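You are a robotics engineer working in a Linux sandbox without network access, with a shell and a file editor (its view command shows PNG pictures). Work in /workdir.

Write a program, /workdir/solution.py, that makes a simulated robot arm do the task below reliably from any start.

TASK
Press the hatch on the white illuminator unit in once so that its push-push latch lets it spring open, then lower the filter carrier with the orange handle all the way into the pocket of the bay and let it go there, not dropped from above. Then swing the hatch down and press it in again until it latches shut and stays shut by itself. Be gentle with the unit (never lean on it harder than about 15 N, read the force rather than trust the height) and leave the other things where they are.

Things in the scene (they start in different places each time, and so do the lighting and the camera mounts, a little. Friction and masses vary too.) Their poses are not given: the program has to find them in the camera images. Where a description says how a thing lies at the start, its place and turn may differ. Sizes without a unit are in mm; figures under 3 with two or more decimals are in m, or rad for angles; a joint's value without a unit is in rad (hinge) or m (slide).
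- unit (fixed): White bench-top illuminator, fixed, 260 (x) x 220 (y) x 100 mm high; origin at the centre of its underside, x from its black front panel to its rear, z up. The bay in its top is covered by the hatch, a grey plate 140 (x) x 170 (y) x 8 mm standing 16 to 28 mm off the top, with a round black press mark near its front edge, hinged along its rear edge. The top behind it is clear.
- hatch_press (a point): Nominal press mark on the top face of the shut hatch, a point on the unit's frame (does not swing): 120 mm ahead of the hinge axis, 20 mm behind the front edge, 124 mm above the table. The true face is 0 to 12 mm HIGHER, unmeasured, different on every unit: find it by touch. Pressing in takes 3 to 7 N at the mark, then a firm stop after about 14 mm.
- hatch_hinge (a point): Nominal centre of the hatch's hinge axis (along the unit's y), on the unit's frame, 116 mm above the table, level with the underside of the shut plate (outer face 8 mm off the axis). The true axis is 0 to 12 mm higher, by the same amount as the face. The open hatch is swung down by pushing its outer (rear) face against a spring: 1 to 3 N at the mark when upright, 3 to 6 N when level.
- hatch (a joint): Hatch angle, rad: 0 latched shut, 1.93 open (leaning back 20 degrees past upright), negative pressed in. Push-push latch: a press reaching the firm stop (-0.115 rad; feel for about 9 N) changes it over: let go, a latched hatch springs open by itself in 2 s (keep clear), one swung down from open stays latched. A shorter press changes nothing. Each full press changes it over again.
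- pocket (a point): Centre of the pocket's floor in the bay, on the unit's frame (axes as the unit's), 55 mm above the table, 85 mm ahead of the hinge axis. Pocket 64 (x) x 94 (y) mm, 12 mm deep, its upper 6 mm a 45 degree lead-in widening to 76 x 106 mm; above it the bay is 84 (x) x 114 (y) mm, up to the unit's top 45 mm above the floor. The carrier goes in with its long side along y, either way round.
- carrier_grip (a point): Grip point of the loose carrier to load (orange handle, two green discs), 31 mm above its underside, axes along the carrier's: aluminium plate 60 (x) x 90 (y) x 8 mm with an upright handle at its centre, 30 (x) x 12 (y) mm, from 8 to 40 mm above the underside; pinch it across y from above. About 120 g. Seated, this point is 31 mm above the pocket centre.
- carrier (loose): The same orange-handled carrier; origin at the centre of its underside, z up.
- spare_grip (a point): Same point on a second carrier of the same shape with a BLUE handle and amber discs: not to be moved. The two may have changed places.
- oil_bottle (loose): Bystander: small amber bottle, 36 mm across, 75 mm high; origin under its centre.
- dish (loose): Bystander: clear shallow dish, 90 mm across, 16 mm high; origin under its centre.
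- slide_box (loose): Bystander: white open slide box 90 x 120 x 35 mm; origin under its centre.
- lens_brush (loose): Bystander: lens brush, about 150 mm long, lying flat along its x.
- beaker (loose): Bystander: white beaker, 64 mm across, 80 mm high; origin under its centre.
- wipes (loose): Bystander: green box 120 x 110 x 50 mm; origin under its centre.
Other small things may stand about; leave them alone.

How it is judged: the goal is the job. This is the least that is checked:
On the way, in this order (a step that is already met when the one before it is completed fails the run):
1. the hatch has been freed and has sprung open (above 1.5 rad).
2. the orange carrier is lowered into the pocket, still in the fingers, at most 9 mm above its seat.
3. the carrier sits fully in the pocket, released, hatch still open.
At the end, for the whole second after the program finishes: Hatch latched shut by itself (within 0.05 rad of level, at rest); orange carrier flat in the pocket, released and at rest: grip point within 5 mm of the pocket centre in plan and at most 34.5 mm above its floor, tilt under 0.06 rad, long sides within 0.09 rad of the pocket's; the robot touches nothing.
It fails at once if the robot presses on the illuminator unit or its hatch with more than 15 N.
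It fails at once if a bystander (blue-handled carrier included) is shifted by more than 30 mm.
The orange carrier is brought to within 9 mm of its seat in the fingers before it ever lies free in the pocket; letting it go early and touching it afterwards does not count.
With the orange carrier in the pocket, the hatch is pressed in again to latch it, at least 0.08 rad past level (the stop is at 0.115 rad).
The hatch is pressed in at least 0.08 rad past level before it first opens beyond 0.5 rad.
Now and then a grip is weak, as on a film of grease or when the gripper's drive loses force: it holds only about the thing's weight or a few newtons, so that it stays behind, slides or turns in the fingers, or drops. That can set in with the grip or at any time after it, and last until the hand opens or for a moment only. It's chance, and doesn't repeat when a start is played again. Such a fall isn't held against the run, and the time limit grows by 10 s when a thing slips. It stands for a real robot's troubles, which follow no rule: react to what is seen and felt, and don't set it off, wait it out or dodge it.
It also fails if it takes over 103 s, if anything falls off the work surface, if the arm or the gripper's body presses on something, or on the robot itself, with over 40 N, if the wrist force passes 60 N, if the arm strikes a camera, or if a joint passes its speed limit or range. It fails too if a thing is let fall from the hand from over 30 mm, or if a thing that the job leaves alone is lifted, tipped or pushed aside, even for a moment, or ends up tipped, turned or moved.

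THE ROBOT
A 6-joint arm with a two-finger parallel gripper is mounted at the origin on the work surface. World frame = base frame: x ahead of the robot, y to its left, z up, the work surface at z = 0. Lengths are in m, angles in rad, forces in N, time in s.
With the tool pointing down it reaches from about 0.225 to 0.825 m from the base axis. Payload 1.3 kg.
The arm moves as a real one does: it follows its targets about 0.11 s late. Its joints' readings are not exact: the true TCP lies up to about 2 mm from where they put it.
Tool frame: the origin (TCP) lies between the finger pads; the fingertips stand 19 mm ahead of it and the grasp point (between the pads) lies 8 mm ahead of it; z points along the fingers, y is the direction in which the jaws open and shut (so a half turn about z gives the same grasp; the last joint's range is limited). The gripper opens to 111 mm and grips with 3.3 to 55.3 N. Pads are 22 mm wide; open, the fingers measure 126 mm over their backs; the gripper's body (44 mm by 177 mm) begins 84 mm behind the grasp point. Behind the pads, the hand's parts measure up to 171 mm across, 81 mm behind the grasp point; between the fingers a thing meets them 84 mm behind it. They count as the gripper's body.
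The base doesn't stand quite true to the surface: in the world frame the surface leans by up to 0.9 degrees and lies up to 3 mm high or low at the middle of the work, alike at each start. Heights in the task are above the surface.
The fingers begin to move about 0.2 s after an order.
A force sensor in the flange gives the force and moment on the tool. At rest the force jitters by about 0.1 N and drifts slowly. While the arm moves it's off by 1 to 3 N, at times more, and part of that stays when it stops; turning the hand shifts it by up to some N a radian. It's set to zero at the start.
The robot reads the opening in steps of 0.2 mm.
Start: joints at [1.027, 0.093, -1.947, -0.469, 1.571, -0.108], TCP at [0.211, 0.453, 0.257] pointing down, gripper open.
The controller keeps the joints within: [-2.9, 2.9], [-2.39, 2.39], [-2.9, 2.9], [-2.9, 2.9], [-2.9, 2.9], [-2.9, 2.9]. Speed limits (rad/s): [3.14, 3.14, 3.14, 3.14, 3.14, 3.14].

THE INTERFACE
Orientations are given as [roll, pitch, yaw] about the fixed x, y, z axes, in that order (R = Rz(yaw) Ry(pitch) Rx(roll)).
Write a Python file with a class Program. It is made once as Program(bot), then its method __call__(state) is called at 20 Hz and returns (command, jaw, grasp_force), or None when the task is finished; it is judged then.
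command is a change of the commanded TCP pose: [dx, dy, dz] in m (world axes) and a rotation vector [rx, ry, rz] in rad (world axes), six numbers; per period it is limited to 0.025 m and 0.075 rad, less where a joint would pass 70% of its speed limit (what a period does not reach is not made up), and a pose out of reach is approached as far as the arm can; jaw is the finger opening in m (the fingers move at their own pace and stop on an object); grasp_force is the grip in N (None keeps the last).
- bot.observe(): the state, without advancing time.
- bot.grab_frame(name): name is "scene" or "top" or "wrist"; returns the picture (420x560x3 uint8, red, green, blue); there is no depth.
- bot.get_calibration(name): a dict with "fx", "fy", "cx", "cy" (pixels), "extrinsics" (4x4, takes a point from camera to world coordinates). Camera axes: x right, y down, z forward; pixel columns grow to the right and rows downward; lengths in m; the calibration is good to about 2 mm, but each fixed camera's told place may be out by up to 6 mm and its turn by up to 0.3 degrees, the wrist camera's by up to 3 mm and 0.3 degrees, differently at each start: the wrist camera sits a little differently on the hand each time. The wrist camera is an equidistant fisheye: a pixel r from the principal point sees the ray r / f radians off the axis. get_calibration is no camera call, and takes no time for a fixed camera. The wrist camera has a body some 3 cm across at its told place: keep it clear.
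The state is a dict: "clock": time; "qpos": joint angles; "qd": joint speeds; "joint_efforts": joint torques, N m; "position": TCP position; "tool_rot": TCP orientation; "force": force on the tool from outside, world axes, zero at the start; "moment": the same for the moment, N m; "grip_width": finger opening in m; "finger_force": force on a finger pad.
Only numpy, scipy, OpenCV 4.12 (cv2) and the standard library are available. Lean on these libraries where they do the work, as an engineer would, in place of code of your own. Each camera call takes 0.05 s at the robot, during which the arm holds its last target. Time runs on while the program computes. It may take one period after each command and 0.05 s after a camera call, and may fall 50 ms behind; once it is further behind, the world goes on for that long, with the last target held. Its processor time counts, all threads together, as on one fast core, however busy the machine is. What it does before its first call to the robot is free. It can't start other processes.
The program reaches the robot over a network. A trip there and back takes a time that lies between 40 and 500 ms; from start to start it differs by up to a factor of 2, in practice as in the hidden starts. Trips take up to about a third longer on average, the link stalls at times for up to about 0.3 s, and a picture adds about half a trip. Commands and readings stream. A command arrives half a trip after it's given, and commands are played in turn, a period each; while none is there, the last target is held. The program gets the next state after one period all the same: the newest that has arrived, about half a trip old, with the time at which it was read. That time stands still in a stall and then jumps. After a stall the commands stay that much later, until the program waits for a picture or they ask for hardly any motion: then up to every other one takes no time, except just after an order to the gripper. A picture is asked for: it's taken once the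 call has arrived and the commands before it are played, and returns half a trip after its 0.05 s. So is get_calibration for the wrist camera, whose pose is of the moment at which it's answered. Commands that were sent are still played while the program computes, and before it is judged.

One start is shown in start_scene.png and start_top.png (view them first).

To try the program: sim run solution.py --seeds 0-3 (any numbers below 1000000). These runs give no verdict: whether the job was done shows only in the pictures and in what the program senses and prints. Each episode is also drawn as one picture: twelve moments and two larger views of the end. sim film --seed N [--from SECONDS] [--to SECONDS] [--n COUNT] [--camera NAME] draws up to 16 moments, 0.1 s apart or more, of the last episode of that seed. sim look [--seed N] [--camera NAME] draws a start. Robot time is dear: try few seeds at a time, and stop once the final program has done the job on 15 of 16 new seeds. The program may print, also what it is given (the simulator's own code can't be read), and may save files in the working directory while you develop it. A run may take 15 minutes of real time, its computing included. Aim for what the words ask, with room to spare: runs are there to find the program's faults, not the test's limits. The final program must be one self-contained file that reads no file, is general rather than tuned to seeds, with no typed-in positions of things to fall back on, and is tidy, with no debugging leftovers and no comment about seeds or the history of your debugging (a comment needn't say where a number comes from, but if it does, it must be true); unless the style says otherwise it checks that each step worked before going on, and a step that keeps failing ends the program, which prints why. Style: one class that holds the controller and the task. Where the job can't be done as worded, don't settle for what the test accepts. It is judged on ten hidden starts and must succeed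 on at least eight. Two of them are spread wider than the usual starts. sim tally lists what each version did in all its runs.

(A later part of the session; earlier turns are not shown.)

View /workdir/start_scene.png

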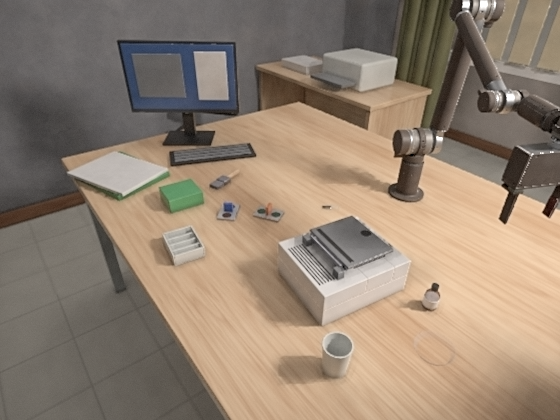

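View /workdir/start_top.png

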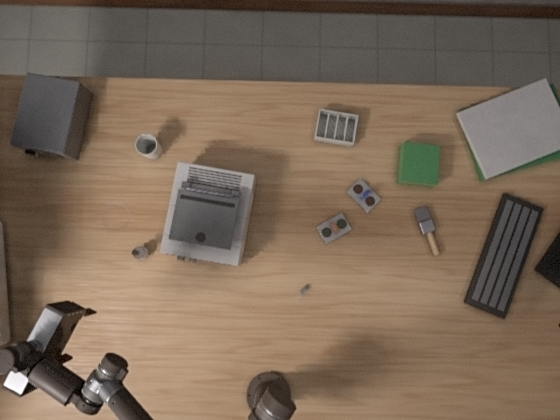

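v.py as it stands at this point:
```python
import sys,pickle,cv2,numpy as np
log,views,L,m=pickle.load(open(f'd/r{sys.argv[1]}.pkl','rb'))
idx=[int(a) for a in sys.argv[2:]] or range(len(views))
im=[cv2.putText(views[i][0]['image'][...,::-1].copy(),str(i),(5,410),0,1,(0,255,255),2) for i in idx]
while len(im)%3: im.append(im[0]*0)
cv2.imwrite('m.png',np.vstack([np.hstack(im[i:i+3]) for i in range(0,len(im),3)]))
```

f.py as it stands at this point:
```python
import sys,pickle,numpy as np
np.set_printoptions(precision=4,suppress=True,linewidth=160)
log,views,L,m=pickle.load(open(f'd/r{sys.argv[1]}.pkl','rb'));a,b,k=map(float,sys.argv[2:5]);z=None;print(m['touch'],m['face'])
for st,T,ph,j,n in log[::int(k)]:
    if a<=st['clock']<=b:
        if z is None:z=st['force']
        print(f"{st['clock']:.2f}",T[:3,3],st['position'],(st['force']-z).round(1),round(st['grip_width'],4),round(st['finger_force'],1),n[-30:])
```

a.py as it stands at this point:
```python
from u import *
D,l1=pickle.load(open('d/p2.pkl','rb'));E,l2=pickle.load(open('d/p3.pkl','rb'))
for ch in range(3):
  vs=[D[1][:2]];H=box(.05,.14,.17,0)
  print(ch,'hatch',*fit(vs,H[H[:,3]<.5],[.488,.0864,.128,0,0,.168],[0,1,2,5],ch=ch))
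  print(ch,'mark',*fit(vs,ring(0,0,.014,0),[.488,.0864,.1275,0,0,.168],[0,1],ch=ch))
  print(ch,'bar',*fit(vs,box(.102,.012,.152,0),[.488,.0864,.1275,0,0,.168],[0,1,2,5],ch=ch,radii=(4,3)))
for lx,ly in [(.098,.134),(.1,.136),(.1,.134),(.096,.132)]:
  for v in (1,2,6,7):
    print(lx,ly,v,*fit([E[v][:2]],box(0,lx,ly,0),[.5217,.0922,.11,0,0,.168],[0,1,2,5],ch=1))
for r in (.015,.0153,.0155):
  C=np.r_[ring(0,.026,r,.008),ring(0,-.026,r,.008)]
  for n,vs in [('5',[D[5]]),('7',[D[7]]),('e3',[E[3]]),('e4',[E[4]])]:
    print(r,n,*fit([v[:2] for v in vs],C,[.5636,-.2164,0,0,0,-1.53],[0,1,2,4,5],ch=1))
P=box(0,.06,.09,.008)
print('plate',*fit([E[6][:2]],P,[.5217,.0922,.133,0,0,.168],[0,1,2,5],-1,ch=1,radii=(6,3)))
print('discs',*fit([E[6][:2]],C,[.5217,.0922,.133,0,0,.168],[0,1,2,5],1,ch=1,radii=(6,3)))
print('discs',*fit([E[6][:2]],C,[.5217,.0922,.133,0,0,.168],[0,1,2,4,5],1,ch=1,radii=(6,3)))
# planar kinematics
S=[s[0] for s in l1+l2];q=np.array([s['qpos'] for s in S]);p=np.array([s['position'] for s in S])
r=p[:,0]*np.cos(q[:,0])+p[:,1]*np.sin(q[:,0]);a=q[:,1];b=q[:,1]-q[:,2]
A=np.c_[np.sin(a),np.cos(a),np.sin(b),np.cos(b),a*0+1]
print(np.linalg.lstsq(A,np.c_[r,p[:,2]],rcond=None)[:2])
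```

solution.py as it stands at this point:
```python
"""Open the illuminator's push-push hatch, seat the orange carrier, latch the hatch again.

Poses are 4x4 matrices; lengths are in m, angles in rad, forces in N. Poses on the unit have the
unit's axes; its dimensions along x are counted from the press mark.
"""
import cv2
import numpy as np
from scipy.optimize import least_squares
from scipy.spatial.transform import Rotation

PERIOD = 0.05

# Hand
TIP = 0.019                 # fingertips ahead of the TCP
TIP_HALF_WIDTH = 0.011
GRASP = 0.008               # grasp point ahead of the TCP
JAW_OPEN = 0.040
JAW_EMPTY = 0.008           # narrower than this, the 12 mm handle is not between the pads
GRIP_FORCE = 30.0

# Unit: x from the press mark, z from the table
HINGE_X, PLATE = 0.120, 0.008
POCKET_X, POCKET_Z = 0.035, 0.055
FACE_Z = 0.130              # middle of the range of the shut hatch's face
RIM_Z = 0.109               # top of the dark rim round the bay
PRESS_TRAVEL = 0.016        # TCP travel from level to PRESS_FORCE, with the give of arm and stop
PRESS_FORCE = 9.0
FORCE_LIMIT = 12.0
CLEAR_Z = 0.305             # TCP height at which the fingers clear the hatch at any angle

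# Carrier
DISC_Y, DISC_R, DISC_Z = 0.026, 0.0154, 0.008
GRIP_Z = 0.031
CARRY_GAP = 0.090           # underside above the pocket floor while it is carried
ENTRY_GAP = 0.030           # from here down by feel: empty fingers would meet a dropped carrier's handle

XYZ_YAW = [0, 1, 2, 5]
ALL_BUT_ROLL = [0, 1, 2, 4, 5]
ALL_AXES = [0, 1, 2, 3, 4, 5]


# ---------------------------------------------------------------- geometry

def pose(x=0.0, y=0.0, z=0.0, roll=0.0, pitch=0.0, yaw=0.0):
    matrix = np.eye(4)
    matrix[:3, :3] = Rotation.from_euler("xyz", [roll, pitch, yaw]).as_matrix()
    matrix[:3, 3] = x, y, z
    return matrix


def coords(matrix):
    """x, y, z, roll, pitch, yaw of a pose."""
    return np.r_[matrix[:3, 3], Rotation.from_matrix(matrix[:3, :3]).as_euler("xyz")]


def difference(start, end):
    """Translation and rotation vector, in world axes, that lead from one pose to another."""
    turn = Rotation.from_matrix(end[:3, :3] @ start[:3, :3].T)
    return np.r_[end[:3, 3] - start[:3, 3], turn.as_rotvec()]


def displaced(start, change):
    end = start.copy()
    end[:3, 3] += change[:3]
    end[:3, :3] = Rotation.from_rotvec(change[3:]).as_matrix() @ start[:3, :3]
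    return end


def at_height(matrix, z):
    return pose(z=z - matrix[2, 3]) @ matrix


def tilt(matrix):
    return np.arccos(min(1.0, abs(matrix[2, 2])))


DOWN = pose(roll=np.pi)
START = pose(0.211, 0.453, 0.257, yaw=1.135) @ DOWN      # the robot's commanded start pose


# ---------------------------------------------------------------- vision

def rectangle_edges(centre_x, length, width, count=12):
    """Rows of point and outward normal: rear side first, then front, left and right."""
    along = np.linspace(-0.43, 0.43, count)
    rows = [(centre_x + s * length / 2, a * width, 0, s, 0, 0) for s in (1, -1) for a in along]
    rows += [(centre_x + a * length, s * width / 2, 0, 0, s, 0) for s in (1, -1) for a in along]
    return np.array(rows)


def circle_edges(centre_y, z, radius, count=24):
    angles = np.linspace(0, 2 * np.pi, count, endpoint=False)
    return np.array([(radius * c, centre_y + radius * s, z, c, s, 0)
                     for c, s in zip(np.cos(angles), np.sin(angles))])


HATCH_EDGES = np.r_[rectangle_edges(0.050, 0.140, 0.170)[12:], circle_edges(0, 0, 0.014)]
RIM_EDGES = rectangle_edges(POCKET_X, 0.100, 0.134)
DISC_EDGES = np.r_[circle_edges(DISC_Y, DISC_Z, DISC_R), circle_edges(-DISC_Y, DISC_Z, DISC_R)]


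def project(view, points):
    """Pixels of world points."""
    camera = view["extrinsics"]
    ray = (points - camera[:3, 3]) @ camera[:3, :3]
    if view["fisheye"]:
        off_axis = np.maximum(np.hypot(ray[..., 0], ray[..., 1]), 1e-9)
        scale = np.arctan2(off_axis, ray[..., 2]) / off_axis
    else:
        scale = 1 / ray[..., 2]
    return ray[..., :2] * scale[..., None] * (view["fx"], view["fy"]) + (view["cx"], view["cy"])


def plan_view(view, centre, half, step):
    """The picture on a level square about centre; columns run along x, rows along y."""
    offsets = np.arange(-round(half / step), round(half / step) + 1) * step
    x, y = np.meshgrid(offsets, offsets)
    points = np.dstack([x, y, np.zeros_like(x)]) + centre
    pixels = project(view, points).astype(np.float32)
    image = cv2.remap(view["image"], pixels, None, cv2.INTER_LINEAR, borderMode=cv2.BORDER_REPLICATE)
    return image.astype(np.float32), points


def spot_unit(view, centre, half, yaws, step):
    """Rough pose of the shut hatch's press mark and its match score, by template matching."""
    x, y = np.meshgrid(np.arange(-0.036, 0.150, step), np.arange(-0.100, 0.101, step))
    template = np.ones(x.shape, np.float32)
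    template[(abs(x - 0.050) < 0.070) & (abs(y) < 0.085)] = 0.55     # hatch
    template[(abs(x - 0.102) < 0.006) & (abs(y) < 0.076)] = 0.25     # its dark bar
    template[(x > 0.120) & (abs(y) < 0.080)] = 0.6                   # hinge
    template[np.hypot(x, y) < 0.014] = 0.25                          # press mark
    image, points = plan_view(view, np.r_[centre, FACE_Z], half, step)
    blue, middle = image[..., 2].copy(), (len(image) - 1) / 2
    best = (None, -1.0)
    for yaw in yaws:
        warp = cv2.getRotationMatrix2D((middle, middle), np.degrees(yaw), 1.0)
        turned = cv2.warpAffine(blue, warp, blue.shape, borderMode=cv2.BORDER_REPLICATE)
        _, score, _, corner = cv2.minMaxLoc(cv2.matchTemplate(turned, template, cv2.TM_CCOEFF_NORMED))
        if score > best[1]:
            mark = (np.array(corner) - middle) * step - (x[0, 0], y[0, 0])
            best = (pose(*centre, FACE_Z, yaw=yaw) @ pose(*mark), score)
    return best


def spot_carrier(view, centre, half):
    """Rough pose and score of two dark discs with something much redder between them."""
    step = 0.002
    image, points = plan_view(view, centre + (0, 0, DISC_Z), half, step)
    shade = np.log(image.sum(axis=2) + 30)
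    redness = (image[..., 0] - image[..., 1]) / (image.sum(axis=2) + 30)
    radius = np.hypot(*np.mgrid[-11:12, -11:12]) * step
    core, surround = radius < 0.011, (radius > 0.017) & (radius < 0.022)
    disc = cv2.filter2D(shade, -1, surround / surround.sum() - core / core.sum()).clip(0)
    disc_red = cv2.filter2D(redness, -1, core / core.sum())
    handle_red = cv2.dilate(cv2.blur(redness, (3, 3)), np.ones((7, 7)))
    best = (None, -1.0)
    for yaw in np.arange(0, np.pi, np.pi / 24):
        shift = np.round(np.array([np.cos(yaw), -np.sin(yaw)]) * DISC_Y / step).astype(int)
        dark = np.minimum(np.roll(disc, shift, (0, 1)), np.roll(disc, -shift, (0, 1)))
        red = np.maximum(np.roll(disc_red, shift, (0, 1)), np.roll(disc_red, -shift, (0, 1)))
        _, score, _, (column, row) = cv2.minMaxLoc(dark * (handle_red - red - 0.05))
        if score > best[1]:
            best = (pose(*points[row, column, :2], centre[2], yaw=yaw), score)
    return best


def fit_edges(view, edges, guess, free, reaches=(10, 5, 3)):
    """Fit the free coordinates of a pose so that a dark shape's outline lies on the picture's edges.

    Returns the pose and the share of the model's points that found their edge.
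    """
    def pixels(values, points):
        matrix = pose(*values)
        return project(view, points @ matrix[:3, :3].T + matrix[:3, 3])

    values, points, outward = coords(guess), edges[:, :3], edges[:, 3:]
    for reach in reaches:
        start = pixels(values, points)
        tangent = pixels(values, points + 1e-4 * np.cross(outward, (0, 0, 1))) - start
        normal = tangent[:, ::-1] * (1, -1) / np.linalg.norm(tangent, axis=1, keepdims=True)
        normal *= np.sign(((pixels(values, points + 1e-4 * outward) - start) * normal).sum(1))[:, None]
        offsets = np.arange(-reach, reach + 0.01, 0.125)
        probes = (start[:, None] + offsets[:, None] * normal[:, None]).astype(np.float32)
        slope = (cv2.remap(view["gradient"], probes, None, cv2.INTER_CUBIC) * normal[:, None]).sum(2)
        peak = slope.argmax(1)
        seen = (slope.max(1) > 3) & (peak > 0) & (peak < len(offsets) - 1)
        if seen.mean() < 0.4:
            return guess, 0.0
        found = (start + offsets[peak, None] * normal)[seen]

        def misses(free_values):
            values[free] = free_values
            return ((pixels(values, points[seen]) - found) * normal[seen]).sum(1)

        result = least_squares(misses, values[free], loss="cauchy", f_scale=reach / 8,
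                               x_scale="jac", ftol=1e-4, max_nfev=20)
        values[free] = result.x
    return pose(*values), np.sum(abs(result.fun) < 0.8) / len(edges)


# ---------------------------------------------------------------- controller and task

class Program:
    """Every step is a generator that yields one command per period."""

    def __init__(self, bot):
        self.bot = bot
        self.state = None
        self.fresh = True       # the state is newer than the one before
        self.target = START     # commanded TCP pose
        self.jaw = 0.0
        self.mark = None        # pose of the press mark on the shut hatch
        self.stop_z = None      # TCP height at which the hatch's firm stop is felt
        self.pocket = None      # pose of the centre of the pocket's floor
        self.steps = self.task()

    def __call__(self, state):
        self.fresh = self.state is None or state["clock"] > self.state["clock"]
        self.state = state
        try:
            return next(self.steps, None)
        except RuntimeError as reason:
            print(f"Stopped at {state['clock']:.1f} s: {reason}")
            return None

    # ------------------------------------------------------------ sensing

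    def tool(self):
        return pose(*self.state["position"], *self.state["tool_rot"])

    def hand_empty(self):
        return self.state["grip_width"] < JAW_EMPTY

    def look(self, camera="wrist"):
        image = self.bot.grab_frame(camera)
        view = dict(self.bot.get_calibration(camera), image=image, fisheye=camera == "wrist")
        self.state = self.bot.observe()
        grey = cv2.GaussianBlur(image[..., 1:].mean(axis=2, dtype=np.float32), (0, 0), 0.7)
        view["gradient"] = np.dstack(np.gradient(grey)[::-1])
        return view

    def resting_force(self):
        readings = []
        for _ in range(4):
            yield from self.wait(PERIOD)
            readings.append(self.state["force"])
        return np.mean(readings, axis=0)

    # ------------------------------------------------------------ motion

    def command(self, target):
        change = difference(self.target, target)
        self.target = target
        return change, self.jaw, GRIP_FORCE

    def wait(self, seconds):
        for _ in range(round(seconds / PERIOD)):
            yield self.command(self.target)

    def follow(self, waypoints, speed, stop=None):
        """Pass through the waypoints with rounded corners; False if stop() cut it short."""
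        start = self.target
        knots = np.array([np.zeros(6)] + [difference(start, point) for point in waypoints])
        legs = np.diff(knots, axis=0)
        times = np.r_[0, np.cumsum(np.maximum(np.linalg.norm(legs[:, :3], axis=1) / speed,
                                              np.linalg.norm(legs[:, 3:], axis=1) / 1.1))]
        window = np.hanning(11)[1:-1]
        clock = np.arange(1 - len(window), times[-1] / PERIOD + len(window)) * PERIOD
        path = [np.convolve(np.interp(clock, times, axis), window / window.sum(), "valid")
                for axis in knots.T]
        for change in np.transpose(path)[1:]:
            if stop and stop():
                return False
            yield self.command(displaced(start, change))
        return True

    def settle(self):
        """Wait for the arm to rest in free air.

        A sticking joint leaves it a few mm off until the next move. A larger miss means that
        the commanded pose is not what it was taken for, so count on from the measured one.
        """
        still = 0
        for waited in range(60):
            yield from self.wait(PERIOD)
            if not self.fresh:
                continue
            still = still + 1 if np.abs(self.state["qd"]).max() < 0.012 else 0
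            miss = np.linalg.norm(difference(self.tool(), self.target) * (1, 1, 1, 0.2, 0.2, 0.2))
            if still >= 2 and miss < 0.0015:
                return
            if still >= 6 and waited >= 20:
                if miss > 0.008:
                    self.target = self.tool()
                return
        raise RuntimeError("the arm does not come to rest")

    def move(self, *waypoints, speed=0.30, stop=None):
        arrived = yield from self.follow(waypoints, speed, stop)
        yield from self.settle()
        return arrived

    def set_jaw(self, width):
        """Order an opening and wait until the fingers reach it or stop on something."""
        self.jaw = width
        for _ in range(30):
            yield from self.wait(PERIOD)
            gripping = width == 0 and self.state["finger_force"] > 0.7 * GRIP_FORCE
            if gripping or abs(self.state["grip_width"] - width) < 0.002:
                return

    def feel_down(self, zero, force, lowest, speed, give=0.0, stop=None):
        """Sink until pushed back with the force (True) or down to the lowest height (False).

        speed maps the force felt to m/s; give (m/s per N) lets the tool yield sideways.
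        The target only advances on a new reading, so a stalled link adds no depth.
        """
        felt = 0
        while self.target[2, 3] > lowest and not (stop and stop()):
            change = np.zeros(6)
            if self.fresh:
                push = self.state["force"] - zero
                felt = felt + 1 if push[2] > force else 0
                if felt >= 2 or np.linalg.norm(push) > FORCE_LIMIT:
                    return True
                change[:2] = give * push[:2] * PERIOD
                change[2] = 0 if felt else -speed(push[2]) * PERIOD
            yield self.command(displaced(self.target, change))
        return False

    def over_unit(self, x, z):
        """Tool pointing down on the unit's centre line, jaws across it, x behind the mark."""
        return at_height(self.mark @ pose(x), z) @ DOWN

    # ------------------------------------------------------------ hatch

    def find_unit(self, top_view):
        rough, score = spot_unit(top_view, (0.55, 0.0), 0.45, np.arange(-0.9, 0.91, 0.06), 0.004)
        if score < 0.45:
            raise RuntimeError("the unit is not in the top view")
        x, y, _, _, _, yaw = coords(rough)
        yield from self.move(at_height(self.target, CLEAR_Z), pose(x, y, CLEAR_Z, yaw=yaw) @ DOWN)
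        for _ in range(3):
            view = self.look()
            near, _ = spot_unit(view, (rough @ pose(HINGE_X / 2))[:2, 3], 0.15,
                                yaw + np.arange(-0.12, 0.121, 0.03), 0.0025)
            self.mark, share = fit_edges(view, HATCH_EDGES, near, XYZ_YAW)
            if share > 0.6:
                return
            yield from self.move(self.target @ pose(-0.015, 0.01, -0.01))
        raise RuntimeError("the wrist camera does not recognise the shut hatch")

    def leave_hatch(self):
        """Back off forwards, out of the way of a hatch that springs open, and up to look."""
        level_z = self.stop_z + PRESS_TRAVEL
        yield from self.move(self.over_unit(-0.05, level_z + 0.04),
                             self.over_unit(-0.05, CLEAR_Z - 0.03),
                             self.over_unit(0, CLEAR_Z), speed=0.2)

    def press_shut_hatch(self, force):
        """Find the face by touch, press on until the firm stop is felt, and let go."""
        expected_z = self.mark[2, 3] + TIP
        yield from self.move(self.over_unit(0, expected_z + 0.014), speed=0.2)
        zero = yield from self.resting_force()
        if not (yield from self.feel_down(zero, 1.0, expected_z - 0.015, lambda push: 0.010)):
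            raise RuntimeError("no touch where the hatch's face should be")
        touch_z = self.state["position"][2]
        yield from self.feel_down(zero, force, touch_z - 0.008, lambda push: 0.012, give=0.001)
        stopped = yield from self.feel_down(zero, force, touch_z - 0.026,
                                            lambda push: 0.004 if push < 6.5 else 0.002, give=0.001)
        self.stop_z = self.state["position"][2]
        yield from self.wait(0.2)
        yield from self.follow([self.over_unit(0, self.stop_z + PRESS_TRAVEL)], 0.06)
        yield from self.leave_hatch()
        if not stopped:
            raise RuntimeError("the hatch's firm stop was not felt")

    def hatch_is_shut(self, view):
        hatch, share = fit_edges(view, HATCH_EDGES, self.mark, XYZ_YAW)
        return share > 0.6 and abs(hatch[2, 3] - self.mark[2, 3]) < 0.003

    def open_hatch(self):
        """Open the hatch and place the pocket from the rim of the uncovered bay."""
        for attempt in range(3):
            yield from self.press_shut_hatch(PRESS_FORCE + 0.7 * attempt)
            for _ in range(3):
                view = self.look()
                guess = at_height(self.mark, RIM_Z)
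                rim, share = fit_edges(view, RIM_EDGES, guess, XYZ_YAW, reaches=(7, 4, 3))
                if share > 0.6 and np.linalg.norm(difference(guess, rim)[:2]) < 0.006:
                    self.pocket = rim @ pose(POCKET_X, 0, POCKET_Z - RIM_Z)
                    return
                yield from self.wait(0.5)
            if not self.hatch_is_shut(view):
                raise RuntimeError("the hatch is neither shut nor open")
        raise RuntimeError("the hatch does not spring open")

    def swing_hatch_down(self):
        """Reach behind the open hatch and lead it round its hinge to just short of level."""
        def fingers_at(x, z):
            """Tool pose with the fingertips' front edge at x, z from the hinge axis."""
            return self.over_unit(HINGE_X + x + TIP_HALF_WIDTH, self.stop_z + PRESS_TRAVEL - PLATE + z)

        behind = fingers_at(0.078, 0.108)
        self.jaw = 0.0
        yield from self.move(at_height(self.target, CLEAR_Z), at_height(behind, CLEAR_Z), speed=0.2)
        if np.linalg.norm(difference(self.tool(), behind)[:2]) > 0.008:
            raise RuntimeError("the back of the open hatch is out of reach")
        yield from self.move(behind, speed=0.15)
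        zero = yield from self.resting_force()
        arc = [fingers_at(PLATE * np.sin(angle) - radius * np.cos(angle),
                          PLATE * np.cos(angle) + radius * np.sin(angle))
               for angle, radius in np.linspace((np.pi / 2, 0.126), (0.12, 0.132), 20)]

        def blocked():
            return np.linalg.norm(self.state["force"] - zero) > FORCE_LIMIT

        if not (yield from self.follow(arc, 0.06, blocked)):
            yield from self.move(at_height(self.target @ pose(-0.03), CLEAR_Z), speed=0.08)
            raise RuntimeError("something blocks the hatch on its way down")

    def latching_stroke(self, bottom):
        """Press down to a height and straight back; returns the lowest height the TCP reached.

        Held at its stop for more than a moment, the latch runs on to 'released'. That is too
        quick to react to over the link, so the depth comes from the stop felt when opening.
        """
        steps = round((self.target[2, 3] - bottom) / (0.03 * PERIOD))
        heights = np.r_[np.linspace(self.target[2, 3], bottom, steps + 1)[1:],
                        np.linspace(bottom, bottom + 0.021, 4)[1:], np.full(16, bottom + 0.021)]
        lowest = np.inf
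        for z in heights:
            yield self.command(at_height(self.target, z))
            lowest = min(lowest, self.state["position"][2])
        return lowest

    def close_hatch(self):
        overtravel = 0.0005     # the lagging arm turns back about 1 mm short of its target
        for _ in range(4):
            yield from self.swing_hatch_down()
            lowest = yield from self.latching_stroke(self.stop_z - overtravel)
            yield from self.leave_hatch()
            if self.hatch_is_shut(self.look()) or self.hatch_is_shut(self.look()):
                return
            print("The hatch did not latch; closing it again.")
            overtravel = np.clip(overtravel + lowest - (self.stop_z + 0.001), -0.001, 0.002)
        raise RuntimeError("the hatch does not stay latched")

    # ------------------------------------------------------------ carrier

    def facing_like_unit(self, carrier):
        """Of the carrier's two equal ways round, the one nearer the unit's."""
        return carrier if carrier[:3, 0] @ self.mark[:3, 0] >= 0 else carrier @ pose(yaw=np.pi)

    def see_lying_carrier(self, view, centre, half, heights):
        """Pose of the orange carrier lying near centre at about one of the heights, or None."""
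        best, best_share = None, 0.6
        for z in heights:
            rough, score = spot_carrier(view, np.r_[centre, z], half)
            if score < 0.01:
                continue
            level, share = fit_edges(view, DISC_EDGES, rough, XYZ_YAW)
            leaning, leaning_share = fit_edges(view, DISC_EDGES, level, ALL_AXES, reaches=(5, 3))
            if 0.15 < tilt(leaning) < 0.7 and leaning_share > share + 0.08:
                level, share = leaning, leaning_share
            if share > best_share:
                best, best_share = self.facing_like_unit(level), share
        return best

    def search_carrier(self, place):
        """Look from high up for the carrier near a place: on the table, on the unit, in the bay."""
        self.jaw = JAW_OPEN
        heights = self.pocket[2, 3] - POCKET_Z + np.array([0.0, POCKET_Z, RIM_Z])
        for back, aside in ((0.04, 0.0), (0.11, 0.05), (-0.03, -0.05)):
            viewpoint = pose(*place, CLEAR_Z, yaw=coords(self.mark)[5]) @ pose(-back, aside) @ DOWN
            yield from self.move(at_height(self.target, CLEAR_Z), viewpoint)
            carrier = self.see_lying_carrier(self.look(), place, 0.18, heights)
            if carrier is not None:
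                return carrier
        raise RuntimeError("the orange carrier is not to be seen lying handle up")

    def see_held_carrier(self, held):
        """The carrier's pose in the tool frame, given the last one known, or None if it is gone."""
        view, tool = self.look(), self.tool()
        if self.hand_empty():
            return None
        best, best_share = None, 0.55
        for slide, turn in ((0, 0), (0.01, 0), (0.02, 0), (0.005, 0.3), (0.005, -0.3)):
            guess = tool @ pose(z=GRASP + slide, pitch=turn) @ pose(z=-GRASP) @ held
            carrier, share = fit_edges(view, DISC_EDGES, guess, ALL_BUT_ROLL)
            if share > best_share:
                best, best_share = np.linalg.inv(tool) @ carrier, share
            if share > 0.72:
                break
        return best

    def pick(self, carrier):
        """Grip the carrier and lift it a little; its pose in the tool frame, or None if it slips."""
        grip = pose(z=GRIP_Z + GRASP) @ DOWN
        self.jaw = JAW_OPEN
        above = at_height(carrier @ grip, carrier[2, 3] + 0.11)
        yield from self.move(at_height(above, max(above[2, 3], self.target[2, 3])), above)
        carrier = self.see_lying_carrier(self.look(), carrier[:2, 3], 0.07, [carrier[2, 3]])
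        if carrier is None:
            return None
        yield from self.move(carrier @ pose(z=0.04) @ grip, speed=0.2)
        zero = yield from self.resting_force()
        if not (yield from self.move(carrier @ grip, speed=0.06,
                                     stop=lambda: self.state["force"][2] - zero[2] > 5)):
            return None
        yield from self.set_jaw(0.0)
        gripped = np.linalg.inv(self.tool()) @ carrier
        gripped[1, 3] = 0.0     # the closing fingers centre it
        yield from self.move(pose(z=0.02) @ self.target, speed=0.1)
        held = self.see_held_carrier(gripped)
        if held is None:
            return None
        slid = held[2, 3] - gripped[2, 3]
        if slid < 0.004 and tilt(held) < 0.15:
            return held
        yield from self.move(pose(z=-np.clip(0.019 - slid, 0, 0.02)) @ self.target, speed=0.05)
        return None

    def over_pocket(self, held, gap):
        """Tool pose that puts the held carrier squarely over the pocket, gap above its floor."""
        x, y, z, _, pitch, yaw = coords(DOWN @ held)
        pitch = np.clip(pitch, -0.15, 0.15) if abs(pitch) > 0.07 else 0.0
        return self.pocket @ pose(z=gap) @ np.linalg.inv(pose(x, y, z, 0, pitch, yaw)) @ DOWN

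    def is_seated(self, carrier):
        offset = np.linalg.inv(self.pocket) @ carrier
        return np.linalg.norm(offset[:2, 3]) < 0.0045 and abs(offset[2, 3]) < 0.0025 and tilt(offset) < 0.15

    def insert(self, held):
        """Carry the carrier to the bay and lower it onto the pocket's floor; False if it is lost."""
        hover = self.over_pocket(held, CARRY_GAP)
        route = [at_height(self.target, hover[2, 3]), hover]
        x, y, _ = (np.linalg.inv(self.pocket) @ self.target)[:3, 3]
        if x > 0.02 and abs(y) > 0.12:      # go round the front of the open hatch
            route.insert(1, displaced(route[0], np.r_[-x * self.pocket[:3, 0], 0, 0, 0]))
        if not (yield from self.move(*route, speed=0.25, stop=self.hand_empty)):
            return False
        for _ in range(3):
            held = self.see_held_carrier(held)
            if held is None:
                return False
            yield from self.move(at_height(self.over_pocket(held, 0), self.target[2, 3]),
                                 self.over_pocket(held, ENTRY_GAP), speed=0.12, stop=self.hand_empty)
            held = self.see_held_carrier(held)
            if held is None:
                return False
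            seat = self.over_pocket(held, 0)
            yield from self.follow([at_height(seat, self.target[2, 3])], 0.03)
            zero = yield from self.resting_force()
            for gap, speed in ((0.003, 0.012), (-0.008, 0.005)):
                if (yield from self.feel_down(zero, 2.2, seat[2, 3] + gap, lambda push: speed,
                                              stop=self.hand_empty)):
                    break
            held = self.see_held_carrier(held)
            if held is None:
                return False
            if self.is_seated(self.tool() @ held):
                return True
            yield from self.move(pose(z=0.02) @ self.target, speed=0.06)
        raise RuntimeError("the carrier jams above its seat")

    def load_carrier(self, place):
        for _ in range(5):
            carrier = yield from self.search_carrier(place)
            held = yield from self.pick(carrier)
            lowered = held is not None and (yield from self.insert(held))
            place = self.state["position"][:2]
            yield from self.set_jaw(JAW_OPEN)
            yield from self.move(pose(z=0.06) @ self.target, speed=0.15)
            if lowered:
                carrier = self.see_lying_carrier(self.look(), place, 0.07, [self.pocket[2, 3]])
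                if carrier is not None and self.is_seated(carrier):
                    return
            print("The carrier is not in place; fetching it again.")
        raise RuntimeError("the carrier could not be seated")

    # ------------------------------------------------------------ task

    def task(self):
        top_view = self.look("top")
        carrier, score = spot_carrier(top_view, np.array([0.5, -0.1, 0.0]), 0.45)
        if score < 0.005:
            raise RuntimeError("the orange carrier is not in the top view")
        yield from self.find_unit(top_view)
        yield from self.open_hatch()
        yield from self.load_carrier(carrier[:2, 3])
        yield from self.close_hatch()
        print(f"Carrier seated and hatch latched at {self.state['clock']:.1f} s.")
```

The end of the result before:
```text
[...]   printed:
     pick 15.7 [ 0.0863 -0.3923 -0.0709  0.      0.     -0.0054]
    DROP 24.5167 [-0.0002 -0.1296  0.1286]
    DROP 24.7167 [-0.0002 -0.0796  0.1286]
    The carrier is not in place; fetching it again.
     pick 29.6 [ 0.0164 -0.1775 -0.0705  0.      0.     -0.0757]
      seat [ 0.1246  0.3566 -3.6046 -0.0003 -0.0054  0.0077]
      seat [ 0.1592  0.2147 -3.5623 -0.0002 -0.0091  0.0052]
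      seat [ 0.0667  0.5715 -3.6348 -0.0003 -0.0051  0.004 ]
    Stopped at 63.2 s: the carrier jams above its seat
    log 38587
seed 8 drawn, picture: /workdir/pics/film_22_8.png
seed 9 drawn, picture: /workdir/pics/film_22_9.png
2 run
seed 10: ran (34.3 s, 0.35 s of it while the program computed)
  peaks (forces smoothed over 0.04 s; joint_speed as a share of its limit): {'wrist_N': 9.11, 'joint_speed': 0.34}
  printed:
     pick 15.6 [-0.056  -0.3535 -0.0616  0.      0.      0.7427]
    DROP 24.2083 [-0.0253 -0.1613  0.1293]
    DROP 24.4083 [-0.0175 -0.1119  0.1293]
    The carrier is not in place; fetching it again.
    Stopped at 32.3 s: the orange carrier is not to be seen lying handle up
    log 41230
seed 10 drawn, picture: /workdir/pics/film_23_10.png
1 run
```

```bash
cd /workdir; grep -E "HATC|RIM|feel " d/r38587.txt; grep -E "RIM" d/r40747.txt d/r41230.txt; tail -30 d/r41230.txt; python3 v.py 38587 1 2 11; cp m.png m1.png; python3 v.py 41230 6 7 8; python3 -c "
import cv2,numpy as np
cv2.imwrite('m.png',np.vstack([cv2.imread('m1.png'),cv2.imread('m.png')]))"
```

View /workdir/m.png

```text
  3.54    fit HATC [ 0.4892  0.1008  0.1297  0.      0.     -0.0711] 0.8 0.012s
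  6.94   feel True cmd [0.4892 0.1008 0.1472] pos [0.4892 0.102  0.1498] F [-0.724  -0.7446  1.5001]
  7.39   feel False cmd [0.4885 0.1006 0.1418] pos [0.4891 0.1019 0.1454] F [-2.5384 -0.5402  3.7185]
  9.59   feel True cmd [0.4877 0.1038 0.1346] pos [0.489  0.1019 0.1367] F [-1.6041  1.2042  9.2653]
 12.81    fit RIM_ [ 0.4917  0.0997  0.1196  0.      0.     -0.0712] 0.73 0.008s
 44.46   feel False cmd [0.5266 0.0992 0.1074] pos [0.5267 0.0994 0.1108] F [-0.3349 -0.0093  0.0976]
 46.21   feel True cmd [0.5266 0.0992 0.0989] pos [0.5267 0.0994 0.101 ] F [-2.8194 -0.1136  4.0863]
 52.25   feel False cmd [0.5266 0.0992 0.107 ] pos [0.5266 0.0998 0.1102] F [0.3233 0.316  0.9272]
 53.90   feel True cmd [0.5266 0.0992 0.099 ] pos [0.5267 0.0993 0.101 ] F [-2.9615 -0.0645  4.7587]
 59.92   feel False cmd [0.5266 0.0992 0.107 ] pos [0.5267 0.0997 0.1103] F [-0.0152  0.1626  0.5814]
 61.67   feel True cmd [0.5266 0.0992 0.0988] pos [0.5267 0.0997 0.1009] F [-3.1711 -0.585   4.4022]
d/r40747.txt: 12.57    fit RIM_ [ 0.4936  0.0937  0.11    0.      0.     -0.0385] 0.83 0.008s
d/r41230.txt: 13.14    fit RIM_ [ 0.4944  0.062   0.1063  0.      0.     -0.1752] 0.9 0.008s
 21.46 load_carrier/pick/pick
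 22.76 look 5
 22.76    fit DISC [ 0.4108 -0.2834  0.0149  0.0016 -0.007   0.5709] 0.77 0.008s
 22.76 load_carrier/insert
 25.71 load_carrier/set_jaw
 26.36 load_carrier
 27.56 load_carrier/search_carrier
 29.26 look 6
 29.26    spotC [ 0.3765  0.0624 -0.0027  2.3562] 0.0061
 29.26    spotC [0.3845 0.0484 0.0523 1.5708] 0.0183
 29.26    fit DISC [ 0.3389  0.0507 -0.0485  0.      0.      1.3972] 0.27 0.016s
 29.26    fit DISC [ 0.3409  0.0587 -0.036   0.2983 -0.6381  1.2093] 0.35 0.012s
 29.26    spotC [0.4045 0.0464 0.1063 1.5708] 0.0208
 29.26    fit DISC [0.3994 0.0474 0.1151 0.     0.     1.7038] 0.23 0.016s
 29.26    fit DISC [ 0.415   0.0447  0.1387 -0.2561  0.2884  1.6178] 0.25 0.008s
 30.94 look 7
 30.94    spotC [ 0.3545  0.2324 -0.0027  0.6545] 0.0009
 30.94    spotC [0.3725 0.2084 0.0523 0.2618] 0.0011
 30.94    spotC [0.3485 0.1184 0.1063 0.5236] 0.005
 32.82 look 8
 32.82    spotC [ 0.4705  0.1104 -0.0027  2.3562] 0.0225
 32.82    fit DISC [ 0.4684  0.1138 -0.0171  0.      0.      2.3351] 0.25 0.008s
 32.82    fit DISC [0.4928 0.0884 0.0572 0.4734 0.1479 2.7215] 0.33 0.012s
 32.82    spotC [0.4865 0.0924 0.0523 2.3562] 0.0283
 32.82    fit DISC [0.4784 0.1017 0.0129 0.     0.     2.3672] 0.23 0.012s
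 32.82    fit DISC [0.4896 0.0916 0.0454 0.3722 0.0565 2.5584] 0.35 0.012s
 32.82    spotC [0.5045 0.0724 0.1063 2.3562] 0.0226
 32.82    fit DISC [0.4892 0.0904 0.0438 0.     0.     2.4042] 0.21 0.008s
 32.82    fit DISC [ 0.4897  0.0913  0.0465  0.309  -0.0084  2.5122] 0.33 0.012s
 32.82
```

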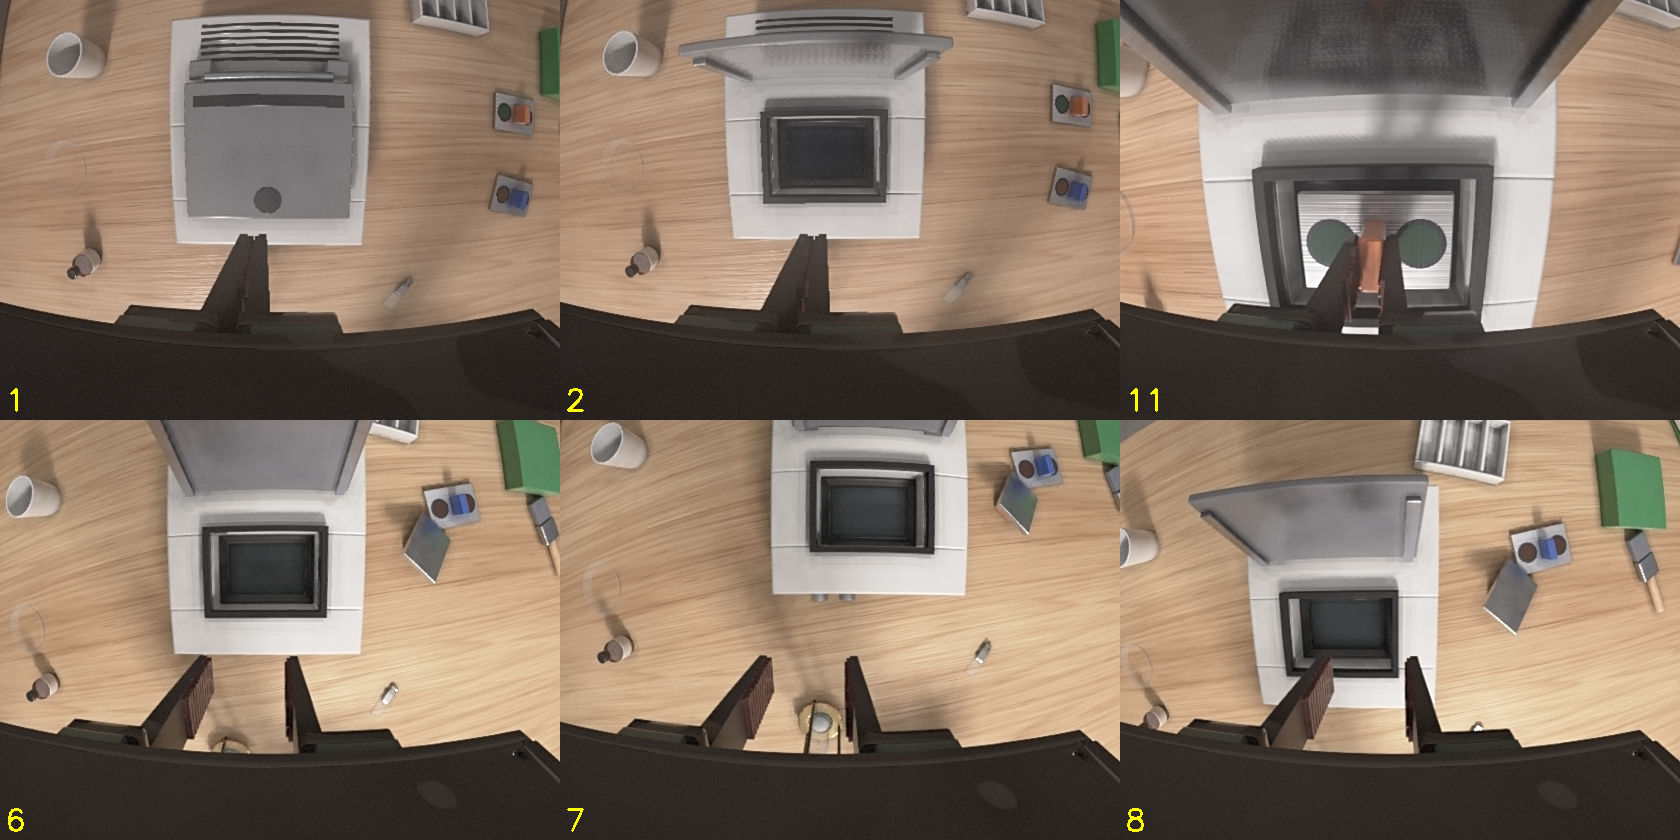

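```bash
cd /workdir; cat > t2.py <<'E'
import solution as S,pickle,numpy as np,cv2,glob
np.set_printoptions(precision=4,suppress=True)
def V(v):
    v=dict(v);g=cv2.GaussianBlur(v['image'][...,1:].mean(2,dtype='f4'),(0,0),.7);v['gradient']=np.dstack(np.gradient(g)[::-1]);return v
log,views,L,m=pickle.load(open('d/r38587.pkl','rb'))
o=[]
for i,E,P in((1,S.HATCH_EDGES,m['unit']),(2,S.RIM_EDGES,m['pocket']@S.pose(-.035,0,.054))):
    v=views[i][0];print(views[i][1]['qd'],views[i][1]['position'],v['extrinsics'][:3,3])
    im=cv2.resize(v['image'][40:250,160:380,::-1],None,fx=4,fy=4,interpolation=cv2.INTER_CUBIC)
    for p in S.project(v,E[:,:3]@P[:3,:3].T+P[:3,3]):cv2.circle(im,tuple(((p-[160,40]+.5)*4).astype(int).tolist()),2,(0,0,255),-1)
    o.append(im)
cv2.imwrite('m.png',np.hstack(o))
E
python3 t2.py; python3 f.py 38587 11.5 13.2 1 | cut -c1-70
```

View /workdir/m.png

```text
[-0.0009  0.0002  0.0017 -0.0006 -0.0014 -0.    ] [0.4961 0.1038 0.3055] [0.5618 0.0832 0.451 ]
[-0.0007  0.0008  0.0009  0.0003  0.0012 -0.    ] [0.489  0.101  0.3052] [0.5546 0.0797 0.4507]
0.1367443182059424 0
11.54 [0.4602 0.1028 0.2868] [0.4373 0.0993 0.2386] [0. 0. 0.] 0.0004 
11.58 [0.4677 0.1023 0.2919] [0.4379 0.0992 0.2465] [-0.7  0.1  0.2] 0
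11.63 [0.4748 0.1018 0.2963] [0.4395 0.0999 0.2555] [-1.6  0.2 -1.2] 0
11.68 [0.4807 0.1014 0.2998] [0.4424 0.101  0.2639] [-2.1  0.5 -1.2] 0
11.74 [0.4849 0.1011 0.3024] [0.4469 0.1029 0.273 ] [-0.5  2.4 -1.7] 0
11.78 [0.4874 0.1009 0.3039] [0.4517 0.1021 0.2802] [-1.5  1.2 -0.2] 0
11.84 [0.4887 0.1008 0.3047] [0.4601 0.1019 0.2887] [-0.5  0.7  0.3] 0
11.89 [0.4892 0.1008 0.305 ] [0.4666 0.1017 0.2936] [0.  0.7 0.5] 0.00
11.94 [0.4892 0.1008 0.305 ] [0.4726 0.1013 0.2976] [ 0.5  0.9 -0.1] 0
11.99 [0.4892 0.1008 0.305 ] [0.4776 0.1009 0.3008] [0.6 1.  0.8] 0.00
12.03 [0.4892 0.1008 0.305 ] [0.4807 0.1006 0.3027] [-0.2  0.6  0.1] 0
12.08 [0.4892 0.1008 0.305 ] [0.4835 0.1004 0.3042] [-0.2  1.1 -0.4] 0
12.14 [0.4892 0.1008 0.305 ] [0.4855 0.1004 0.3051] [-0.1  1.3 -0.2] 0
12.18 [0.4892 0.1008 0.305 ] [0.4864 0.1005 0.3053] [-0.1  1.4 -0.2] 0
12.23 [0.4892 0.1008 0.305 ] [0.4871 0.1005 0.3052] [ 0.   0.8 -0.5] 0
12.29 [0.4892 0.1008 0.305 ] [0.4876 0.1008 0.3052] [-0.1  1.1 -0.5] 0
12.33 [0.4892 0.1008 0.305 ] [0.4879 0.1008 0.3052] [ 0.2  1.3 -0.2] 0
12.39 [0.4892 0.1008 0.305 ] [0.4882 0.1008 0.3051] [-0.   1.2 -0.3] 0
12.44 [0.4893 0.1005 0.305 ] [0.4884 0.1009 0.3052] [-0.2  0.9 -0.3] 0
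12.87 [0.4895 0.0992 0.305 ] [0.489  0.101  0.3052] [-0.2  0.8 -0.3] 0
12.92 [0.49   0.0959 0.305 ] [0.489  0.101  0.3053] [-0.2  0.7 -0.1] 0
12.97 [0.4909 0.09   0.305 ] [0.489  0.101  0.3053] [-0.2  0.7 -0.2] 0
13.02 [0.4923 0.0811 0.305 ] [0.489  0.101  0.3053] [-0.1  0.7 -0.2] 0
13.07 [0.4942 0.0695 0.305 ] [0.489  0.101  0.3052] [-0.4  1.2 -0.1] 0
13.11 [0.4963 0.056  0.305 ] [0.4892 0.1003 0.3052] [-0.4  1.4 -0.1] 0
13.17 [0.4986 0.0415 0.305 ] [0.4898 0.0973 0.3053] [-0.9  0.8 -0.1] 0
```

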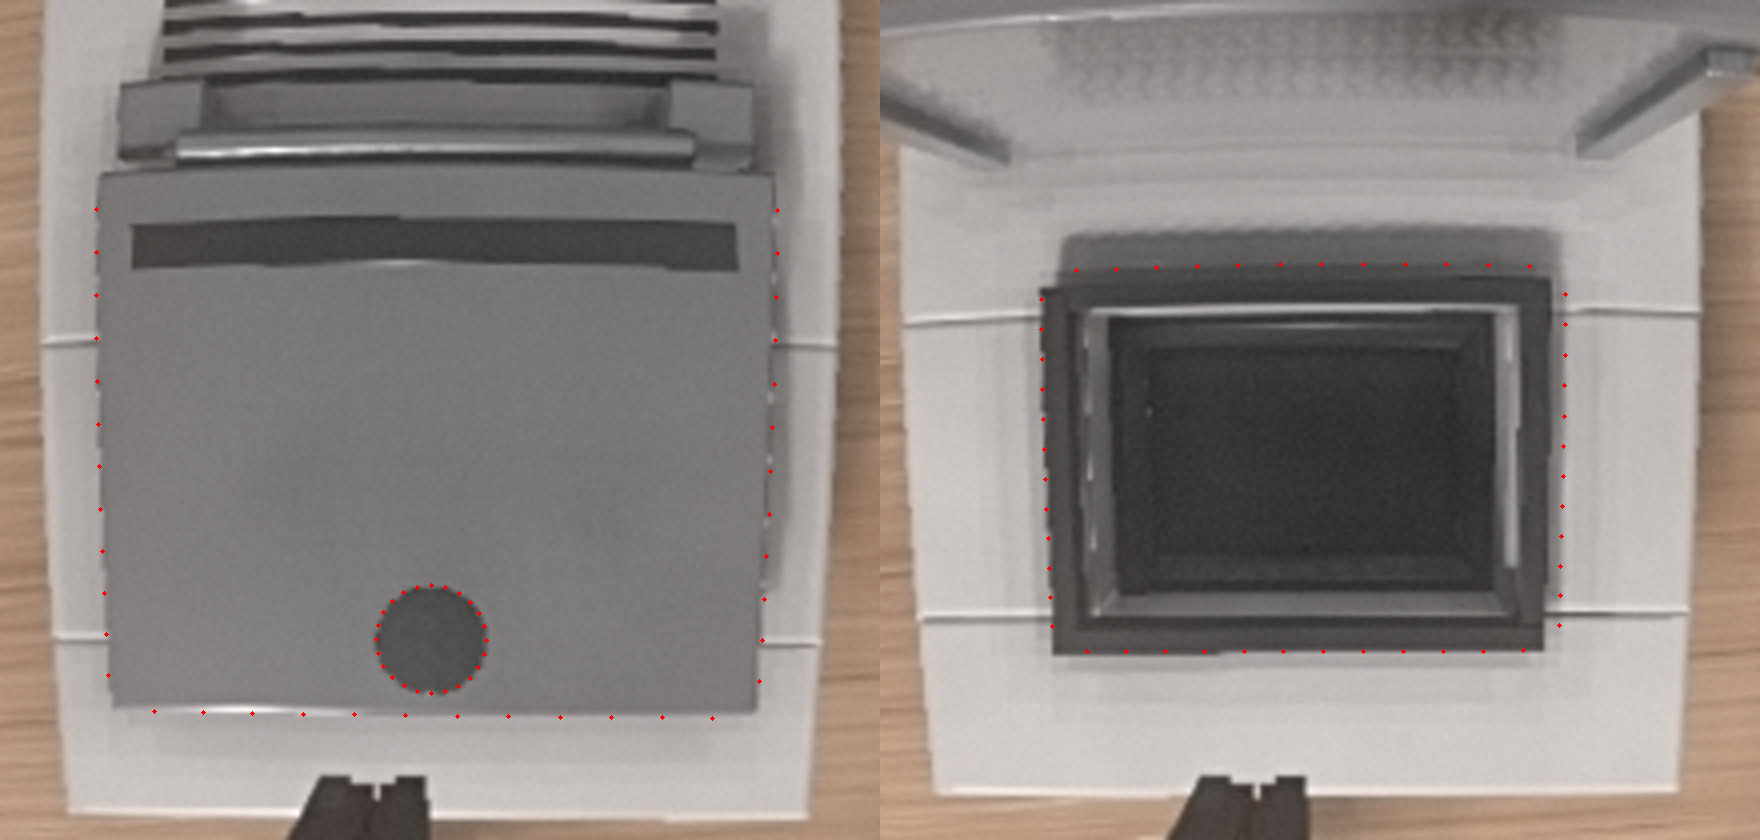

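```bash
cd /workdir; cp solution.py old.py; python3 - <<'E'
s=open('solution.py').read()
def R(a,b):
    global s
    assert a in s,a
    s=s.replace(a,b)
R('''        peak = slope.argmax(1)
        seen = (slope.max(1) > 3) & (peak > 0) & (peak < len(offsets) - 1)
''','''        # Take the innermost strong edge: a shadow's edge, further out, may be the strongest.
        strong = np.maximum(3, 0.4 * slope.max(1, keepdims=True))
        peaks = (slope == maximum_filter1d(slope, 13, axis=1)) & (slope > strong)
        peaks[:, [0, -1]] = False
        peak, seen = peaks.argmax(1), peaks.any(1)
''')
R("from scipy.optimize","from scipy.ndimage import maximum_filter1d\nfrom scipy.optimize")
R("reaches=(7, 4, 3)","reaches=(4, 3, 3)")
R("[:2]) < 0.006:","[:2]) < 0.003:")
open('solution.py','w').write(s)
E
cat > t3.py <<'E'
import solution as S,old as O,pickle,numpy as np,cv2,glob
np.set_printoptions(precision=1,suppress=True,linewidth=170)
def V(v):
    v=dict(v);g=cv2.GaussianBlur(v['image'][...,1:].mean(2,dtype='f4'),(0,0),.7);v['gradient']=np.dstack(np.gradient(g)[::-1]);return v
for f in sorted(glob.glob('d/r?????.pkl')):
    log,views,L,m=pickle.load(open(f,'rb'))
    if m['pocket'] is None: continue
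    v=V(views[1][0]);c=S.coords(m['unit']);near,sc=S.spot_unit(v,(m['unit']@S.pose(.06))[:2,3],.15,c[5]+.013+np.arange(-.12,.121,.03),.0025)
    h,hs=S.fit_edges(v,S.HATCH_EDGES,near,S.XYZ_YAW);ho,hos=O.fit_edges(v,S.HATCH_EDGES,near,S.XYZ_YAW)
    v=V(views[2][0]);g=S.at_height(h,.109);r,rs=S.fit_edges(v,S.RIM_EDGES,g,S.XYZ_YAW,(4,3,3));ro,ros=O.fit_edges(v,S.RIM_EDGES,g,S.XYZ_YAW,(7,4,3))
    k=[0,1,2,5]
    print(f[3:8],'hatch new-old',S.difference(ho,h)[k]*1e3,f'{hs:.2f} {hos:.2f}','rim',S.difference(g,r)[k]*1e3,f'{rs:.2f} old',S.difference(g,ro)[k]*1e3,f'{ros:.2f}')
    out=[]
    for vv,st,ph in views[3:]:
        if ph and ('insert' in ph) and st['grip_width']>.01 and st['grip_width']<.013:
            v=V(vv);g=S.pose(*st['position'],*st['tool_rot'])@S.pose(z=.038)@S.DOWN
            a,s1=S.fit_edges(v,S.DISC_EDGES,g,S.ALL_BUT_ROLL);b,s2=O.fit_edges(v,S.DISC_EDGES,g,S.ALL_BUT_ROLL)
            out.append(f'{np.linalg.norm(S.difference(a,b)[:3])*1e3:.1f}({s1:.2f},{s2:.2f})')
    print('      ',*out[:8])
E
python3 t3.py
```

```text
37233 hatch new-old [ 0.   0.  -0.  -0.1] 0.95 0.95 rim [-0.2  0.7 -1.2 -0.7] 1.00 old [-0.2  0.7 -1.2 -0.6] 1.00
       0.0(0.77,0.77) 0.1(0.77,0.77) 0.0(0.77,0.77)
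37656 hatch new-old [ 0.   0.   0.  -0.1] 0.88 0.88 rim [-0.4  0.2 -3.1  1. ] 1.00 old [-0.4  0.2 -3.1  0.9] 1.00
       0.0(0.77,0.77) 0.1(0.75,0.75) 0.1(0.73,0.71)
38548 hatch new-old [ 0.2 -0.1  1.1 -4. ] 0.87 0.82 rim [-0.7  0.9 -1.6  4.4] 1.00 old [-0.7  0.9 -1.6  4. ] 1.00
       0.1(0.69,0.69) 0.1(0.67,0.67) 0.0(0.67,0.67)
38587 hatch new-old [ 0.1 -0.1  0.4 -1. ] 0.85 0.78 rim [-0.2  1.   1.5  9.4] 0.94 old [ 2.4 -1.  10.6  1.1] 0.73
       0.0(0.73,0.73) 0.1(0.75,0.75) 0.0(0.77,0.75) 0.1(0.75,0.75) 0.0(0.75,0.75) 0.0(0.77,0.77) 0.0(0.75,0.75) 0.0(0.75,0.73)
38693 hatch new-old [ 0.  -0.   0.  -0.2] 0.93 0.92 rim [-0.1  0.5 -2.2  0.6] 0.98 old [-0.1  0.4 -2.1  0.6] 0.94
       0.0(0.77,0.77) 0.0(0.77,0.77) 0.0(0.77,0.77)
39996 hatch new-old [ 0.  -0.   0.   0.2] 0.95 0.93 rim [-0.3  0.2  0.9 -0.9] 1.00 old [-0.3  0.2  0.9 -0.7] 1.00
       0.0(0.77,0.77) 0.1(0.75,0.75) 0.0(0.75,0.75)
40747 hatch new-old [0.  0.  0.3 0.6] 0.77 0.75 rim [0.1 0.6 0.8 1.2] 0.90 old [0.2 0.6 0.9 1.1] 0.83
       0.1(0.79,0.79) 0.0(0.79,0.79) 0.0(0.79,0.79)
41230 hatch new-old [ 0.  -0.   0.1  0.3] 0.97 0.93 rim [-0.1  0.9 -2.4  0.4] 0.98 old [-0.2  0.8 -2.7 -0.1] 0.90
      
41264 hatch new-old [ 0.  -0.   0.1  0.5] 0.88 0.90 rim [-0.4  0.3  2.1 -4.5] 1.00 old [-0.4  0.3  2.1 -4.6] 1.00
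       0.0(0.77,0.77) 0.0(0.77,0.77) 0.0(0.77,0.77)
```

```bash
cd /workdir; python3 - <<'E'
s=open('solution.py').read()
def R(a,b):
    global s
    assert a in s,a
    s=s.replace(a,b)
R('''"""The carrier's pose in the tool frame, given the last one known, or None if it is gone."""''','''"""Update the carrier's pose in the tool frame from a picture; None if the hand is empty."""''')
R("best, best_share = None, 0.55","best, best_share = held, 0.5")
R("if share > 0.72:","if share > 0.66:")
R("place, 0.18, heights","place, 0.25, heights")
R("-0.001, 0.002)","-0.001, 0.0012)")
open('solution.py','w').write(s)
E
cat solution.py dbg.py > dev.py; sim run dev.py --seeds 9,14,21,47,51,57
```

```text
seed 9: ran (48.95 s, 0.18 s of it while the program computed)
  peaks (forces smoothed over 0.04 s; joint_speed as a share of its limit): {'wrist_N': 9.45, 'joint_speed': 0.25}
  printed:
      seat [ 1.2232  0.9125 -0.6166  0.0023 -0.0165  0.0076]
      seat [ 1.1983  0.983  -0.785   0.      0.      0.0039]
    stroke cmd 16.5 11.5(5.9) 13.0(5.9) 14.5(6.0) 15.2(7.2) 14.5(4.0) 11.9(1.9) | end 0.0 stop-face 7.2
    Carrier seated and hatch latched at 47.6 s.
    log 38587
seed 14: ran (46.19 s, 0.23 s of it while the program computed)
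  peaks (forces smoothed over 0.04 s; joint_speed as a share of its limit): {'wrist_N': 8.91, 'joint_speed': 0.31}
  printed:
      seat [ 1.5123  0.2153 -0.0818 -0.0001  0.0001  0.0056]
      seat [1.6587 0.4262 0.2174 0.     0.     0.0039]
    stroke cmd 16.5 11.7(5.8) 13.2(5.8) 14.6(5.5) 14.2(3.9) 13.4(2.7) | end 0.0 stop-face 7.0
    Carrier seated and hatch latched at 44.8 s.
    log 40667
seed 21: ran (47.82 s, 0.18 s of it while the program computed)
  peaks (forces smoothed over 0.04 s; joint_speed as a share of its limit): {'wrist_N': 10.08, 'joint_speed': 0.44}
  printed:
      seat [ 1.2933  0.3221  0.9049  0.0001 -0.0112  0.0043]
      seat [ 1.2778  0.12    1.0079  0.      0.     -0.    ]
    stroke cmd 16.5 12.4(5.8) 13.8(6.0) 15.0(7.1) 14.3(4.5) 13.2(2.9) | end 0.0 stop-face 7.8
    Carrier seated and hatch latched at 46.5 s.
    log 40736
seed 47: ran (47.7 s, 0.19 s of it while the program computed)
  peaks (forces smoothed over 0.04 s; joint_speed as a share of its limit): {'wrist_N': 9.63, 'joint_speed': 0.28}
  printed:
      seat [1.5507 0.7391 0.0231 0.0025 0.0036 0.0057]
      seat [1.5784 0.5334 0.1019 0.     0.     0.0038]
    stroke cmd 16.5 12.4(5.9) 13.9(5.9) 15.1(6.8) 14.5(4.5) 12.2(1.9) | end 0.0 stop-face 9.2
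    Carrier seated and hatch latched at 46.3 s.
    log 40950
seed 51: ran (49.22 s, 0.18 s of it while the program computed)
  peaks (forces smoothed over 0.04 s; joint_speed as a share of its limit): {'wrist_N': 9.69, 'joint_speed': 0.37}
  printed:
      seat [ 1.4922  0.7156  0.3424  0.0013 -0.0085  0.0052]
      seat [1.575  1.0593 0.2755 0.     0.     0.0023]
    stroke cmd 16.5 11.0(6.1) 12.6(6.1) 14.1(6.3) 14.7(5.5) 14.0(3.6) 12.1(2.0) | end 0.0 stop-face 10.4
    Carrier seated and hatch latched at 47.9 s.
    log 41018
seed 57: ran (47.88 s, 0.17 s of it while the program computed)
  peaks (forces smoothed over 0.04 s; joint_speed as a share of its limit): {'wrist_N': 9.67, 'joint_speed': 0.34}
  printed:
      seat [ 1.4398  0.8291  0.7537  0.0022 -0.018   0.0045]
      seat [1.3163 1.023  0.5964 0.     0.     0.0011]
    stroke cmd 16.5 11.2(5.9) 12.7(6.0) 14.2(6.1) 15.2(7.3) 14.5(4.6) 12.1(2.0) | end 0.0 stop-face 6.3
    Carrier seated and hatch latched at 46.5 s.
    log 38690
seed 9 drawn, picture: /workdir/pics/film_29_9.png
seed 14 drawn, picture: /workdir/pics/film_29_14.png
seed 21 drawn, picture: /workdir/pics/film_29_21.png
seed 47 drawn, picture: /workdir/pics/film_29_47.png
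seed 51 drawn, picture: /workdir/pics/film_29_51.png
seed 57 drawn, picture: /workdir/pics/film_29_57.png
6 run
```

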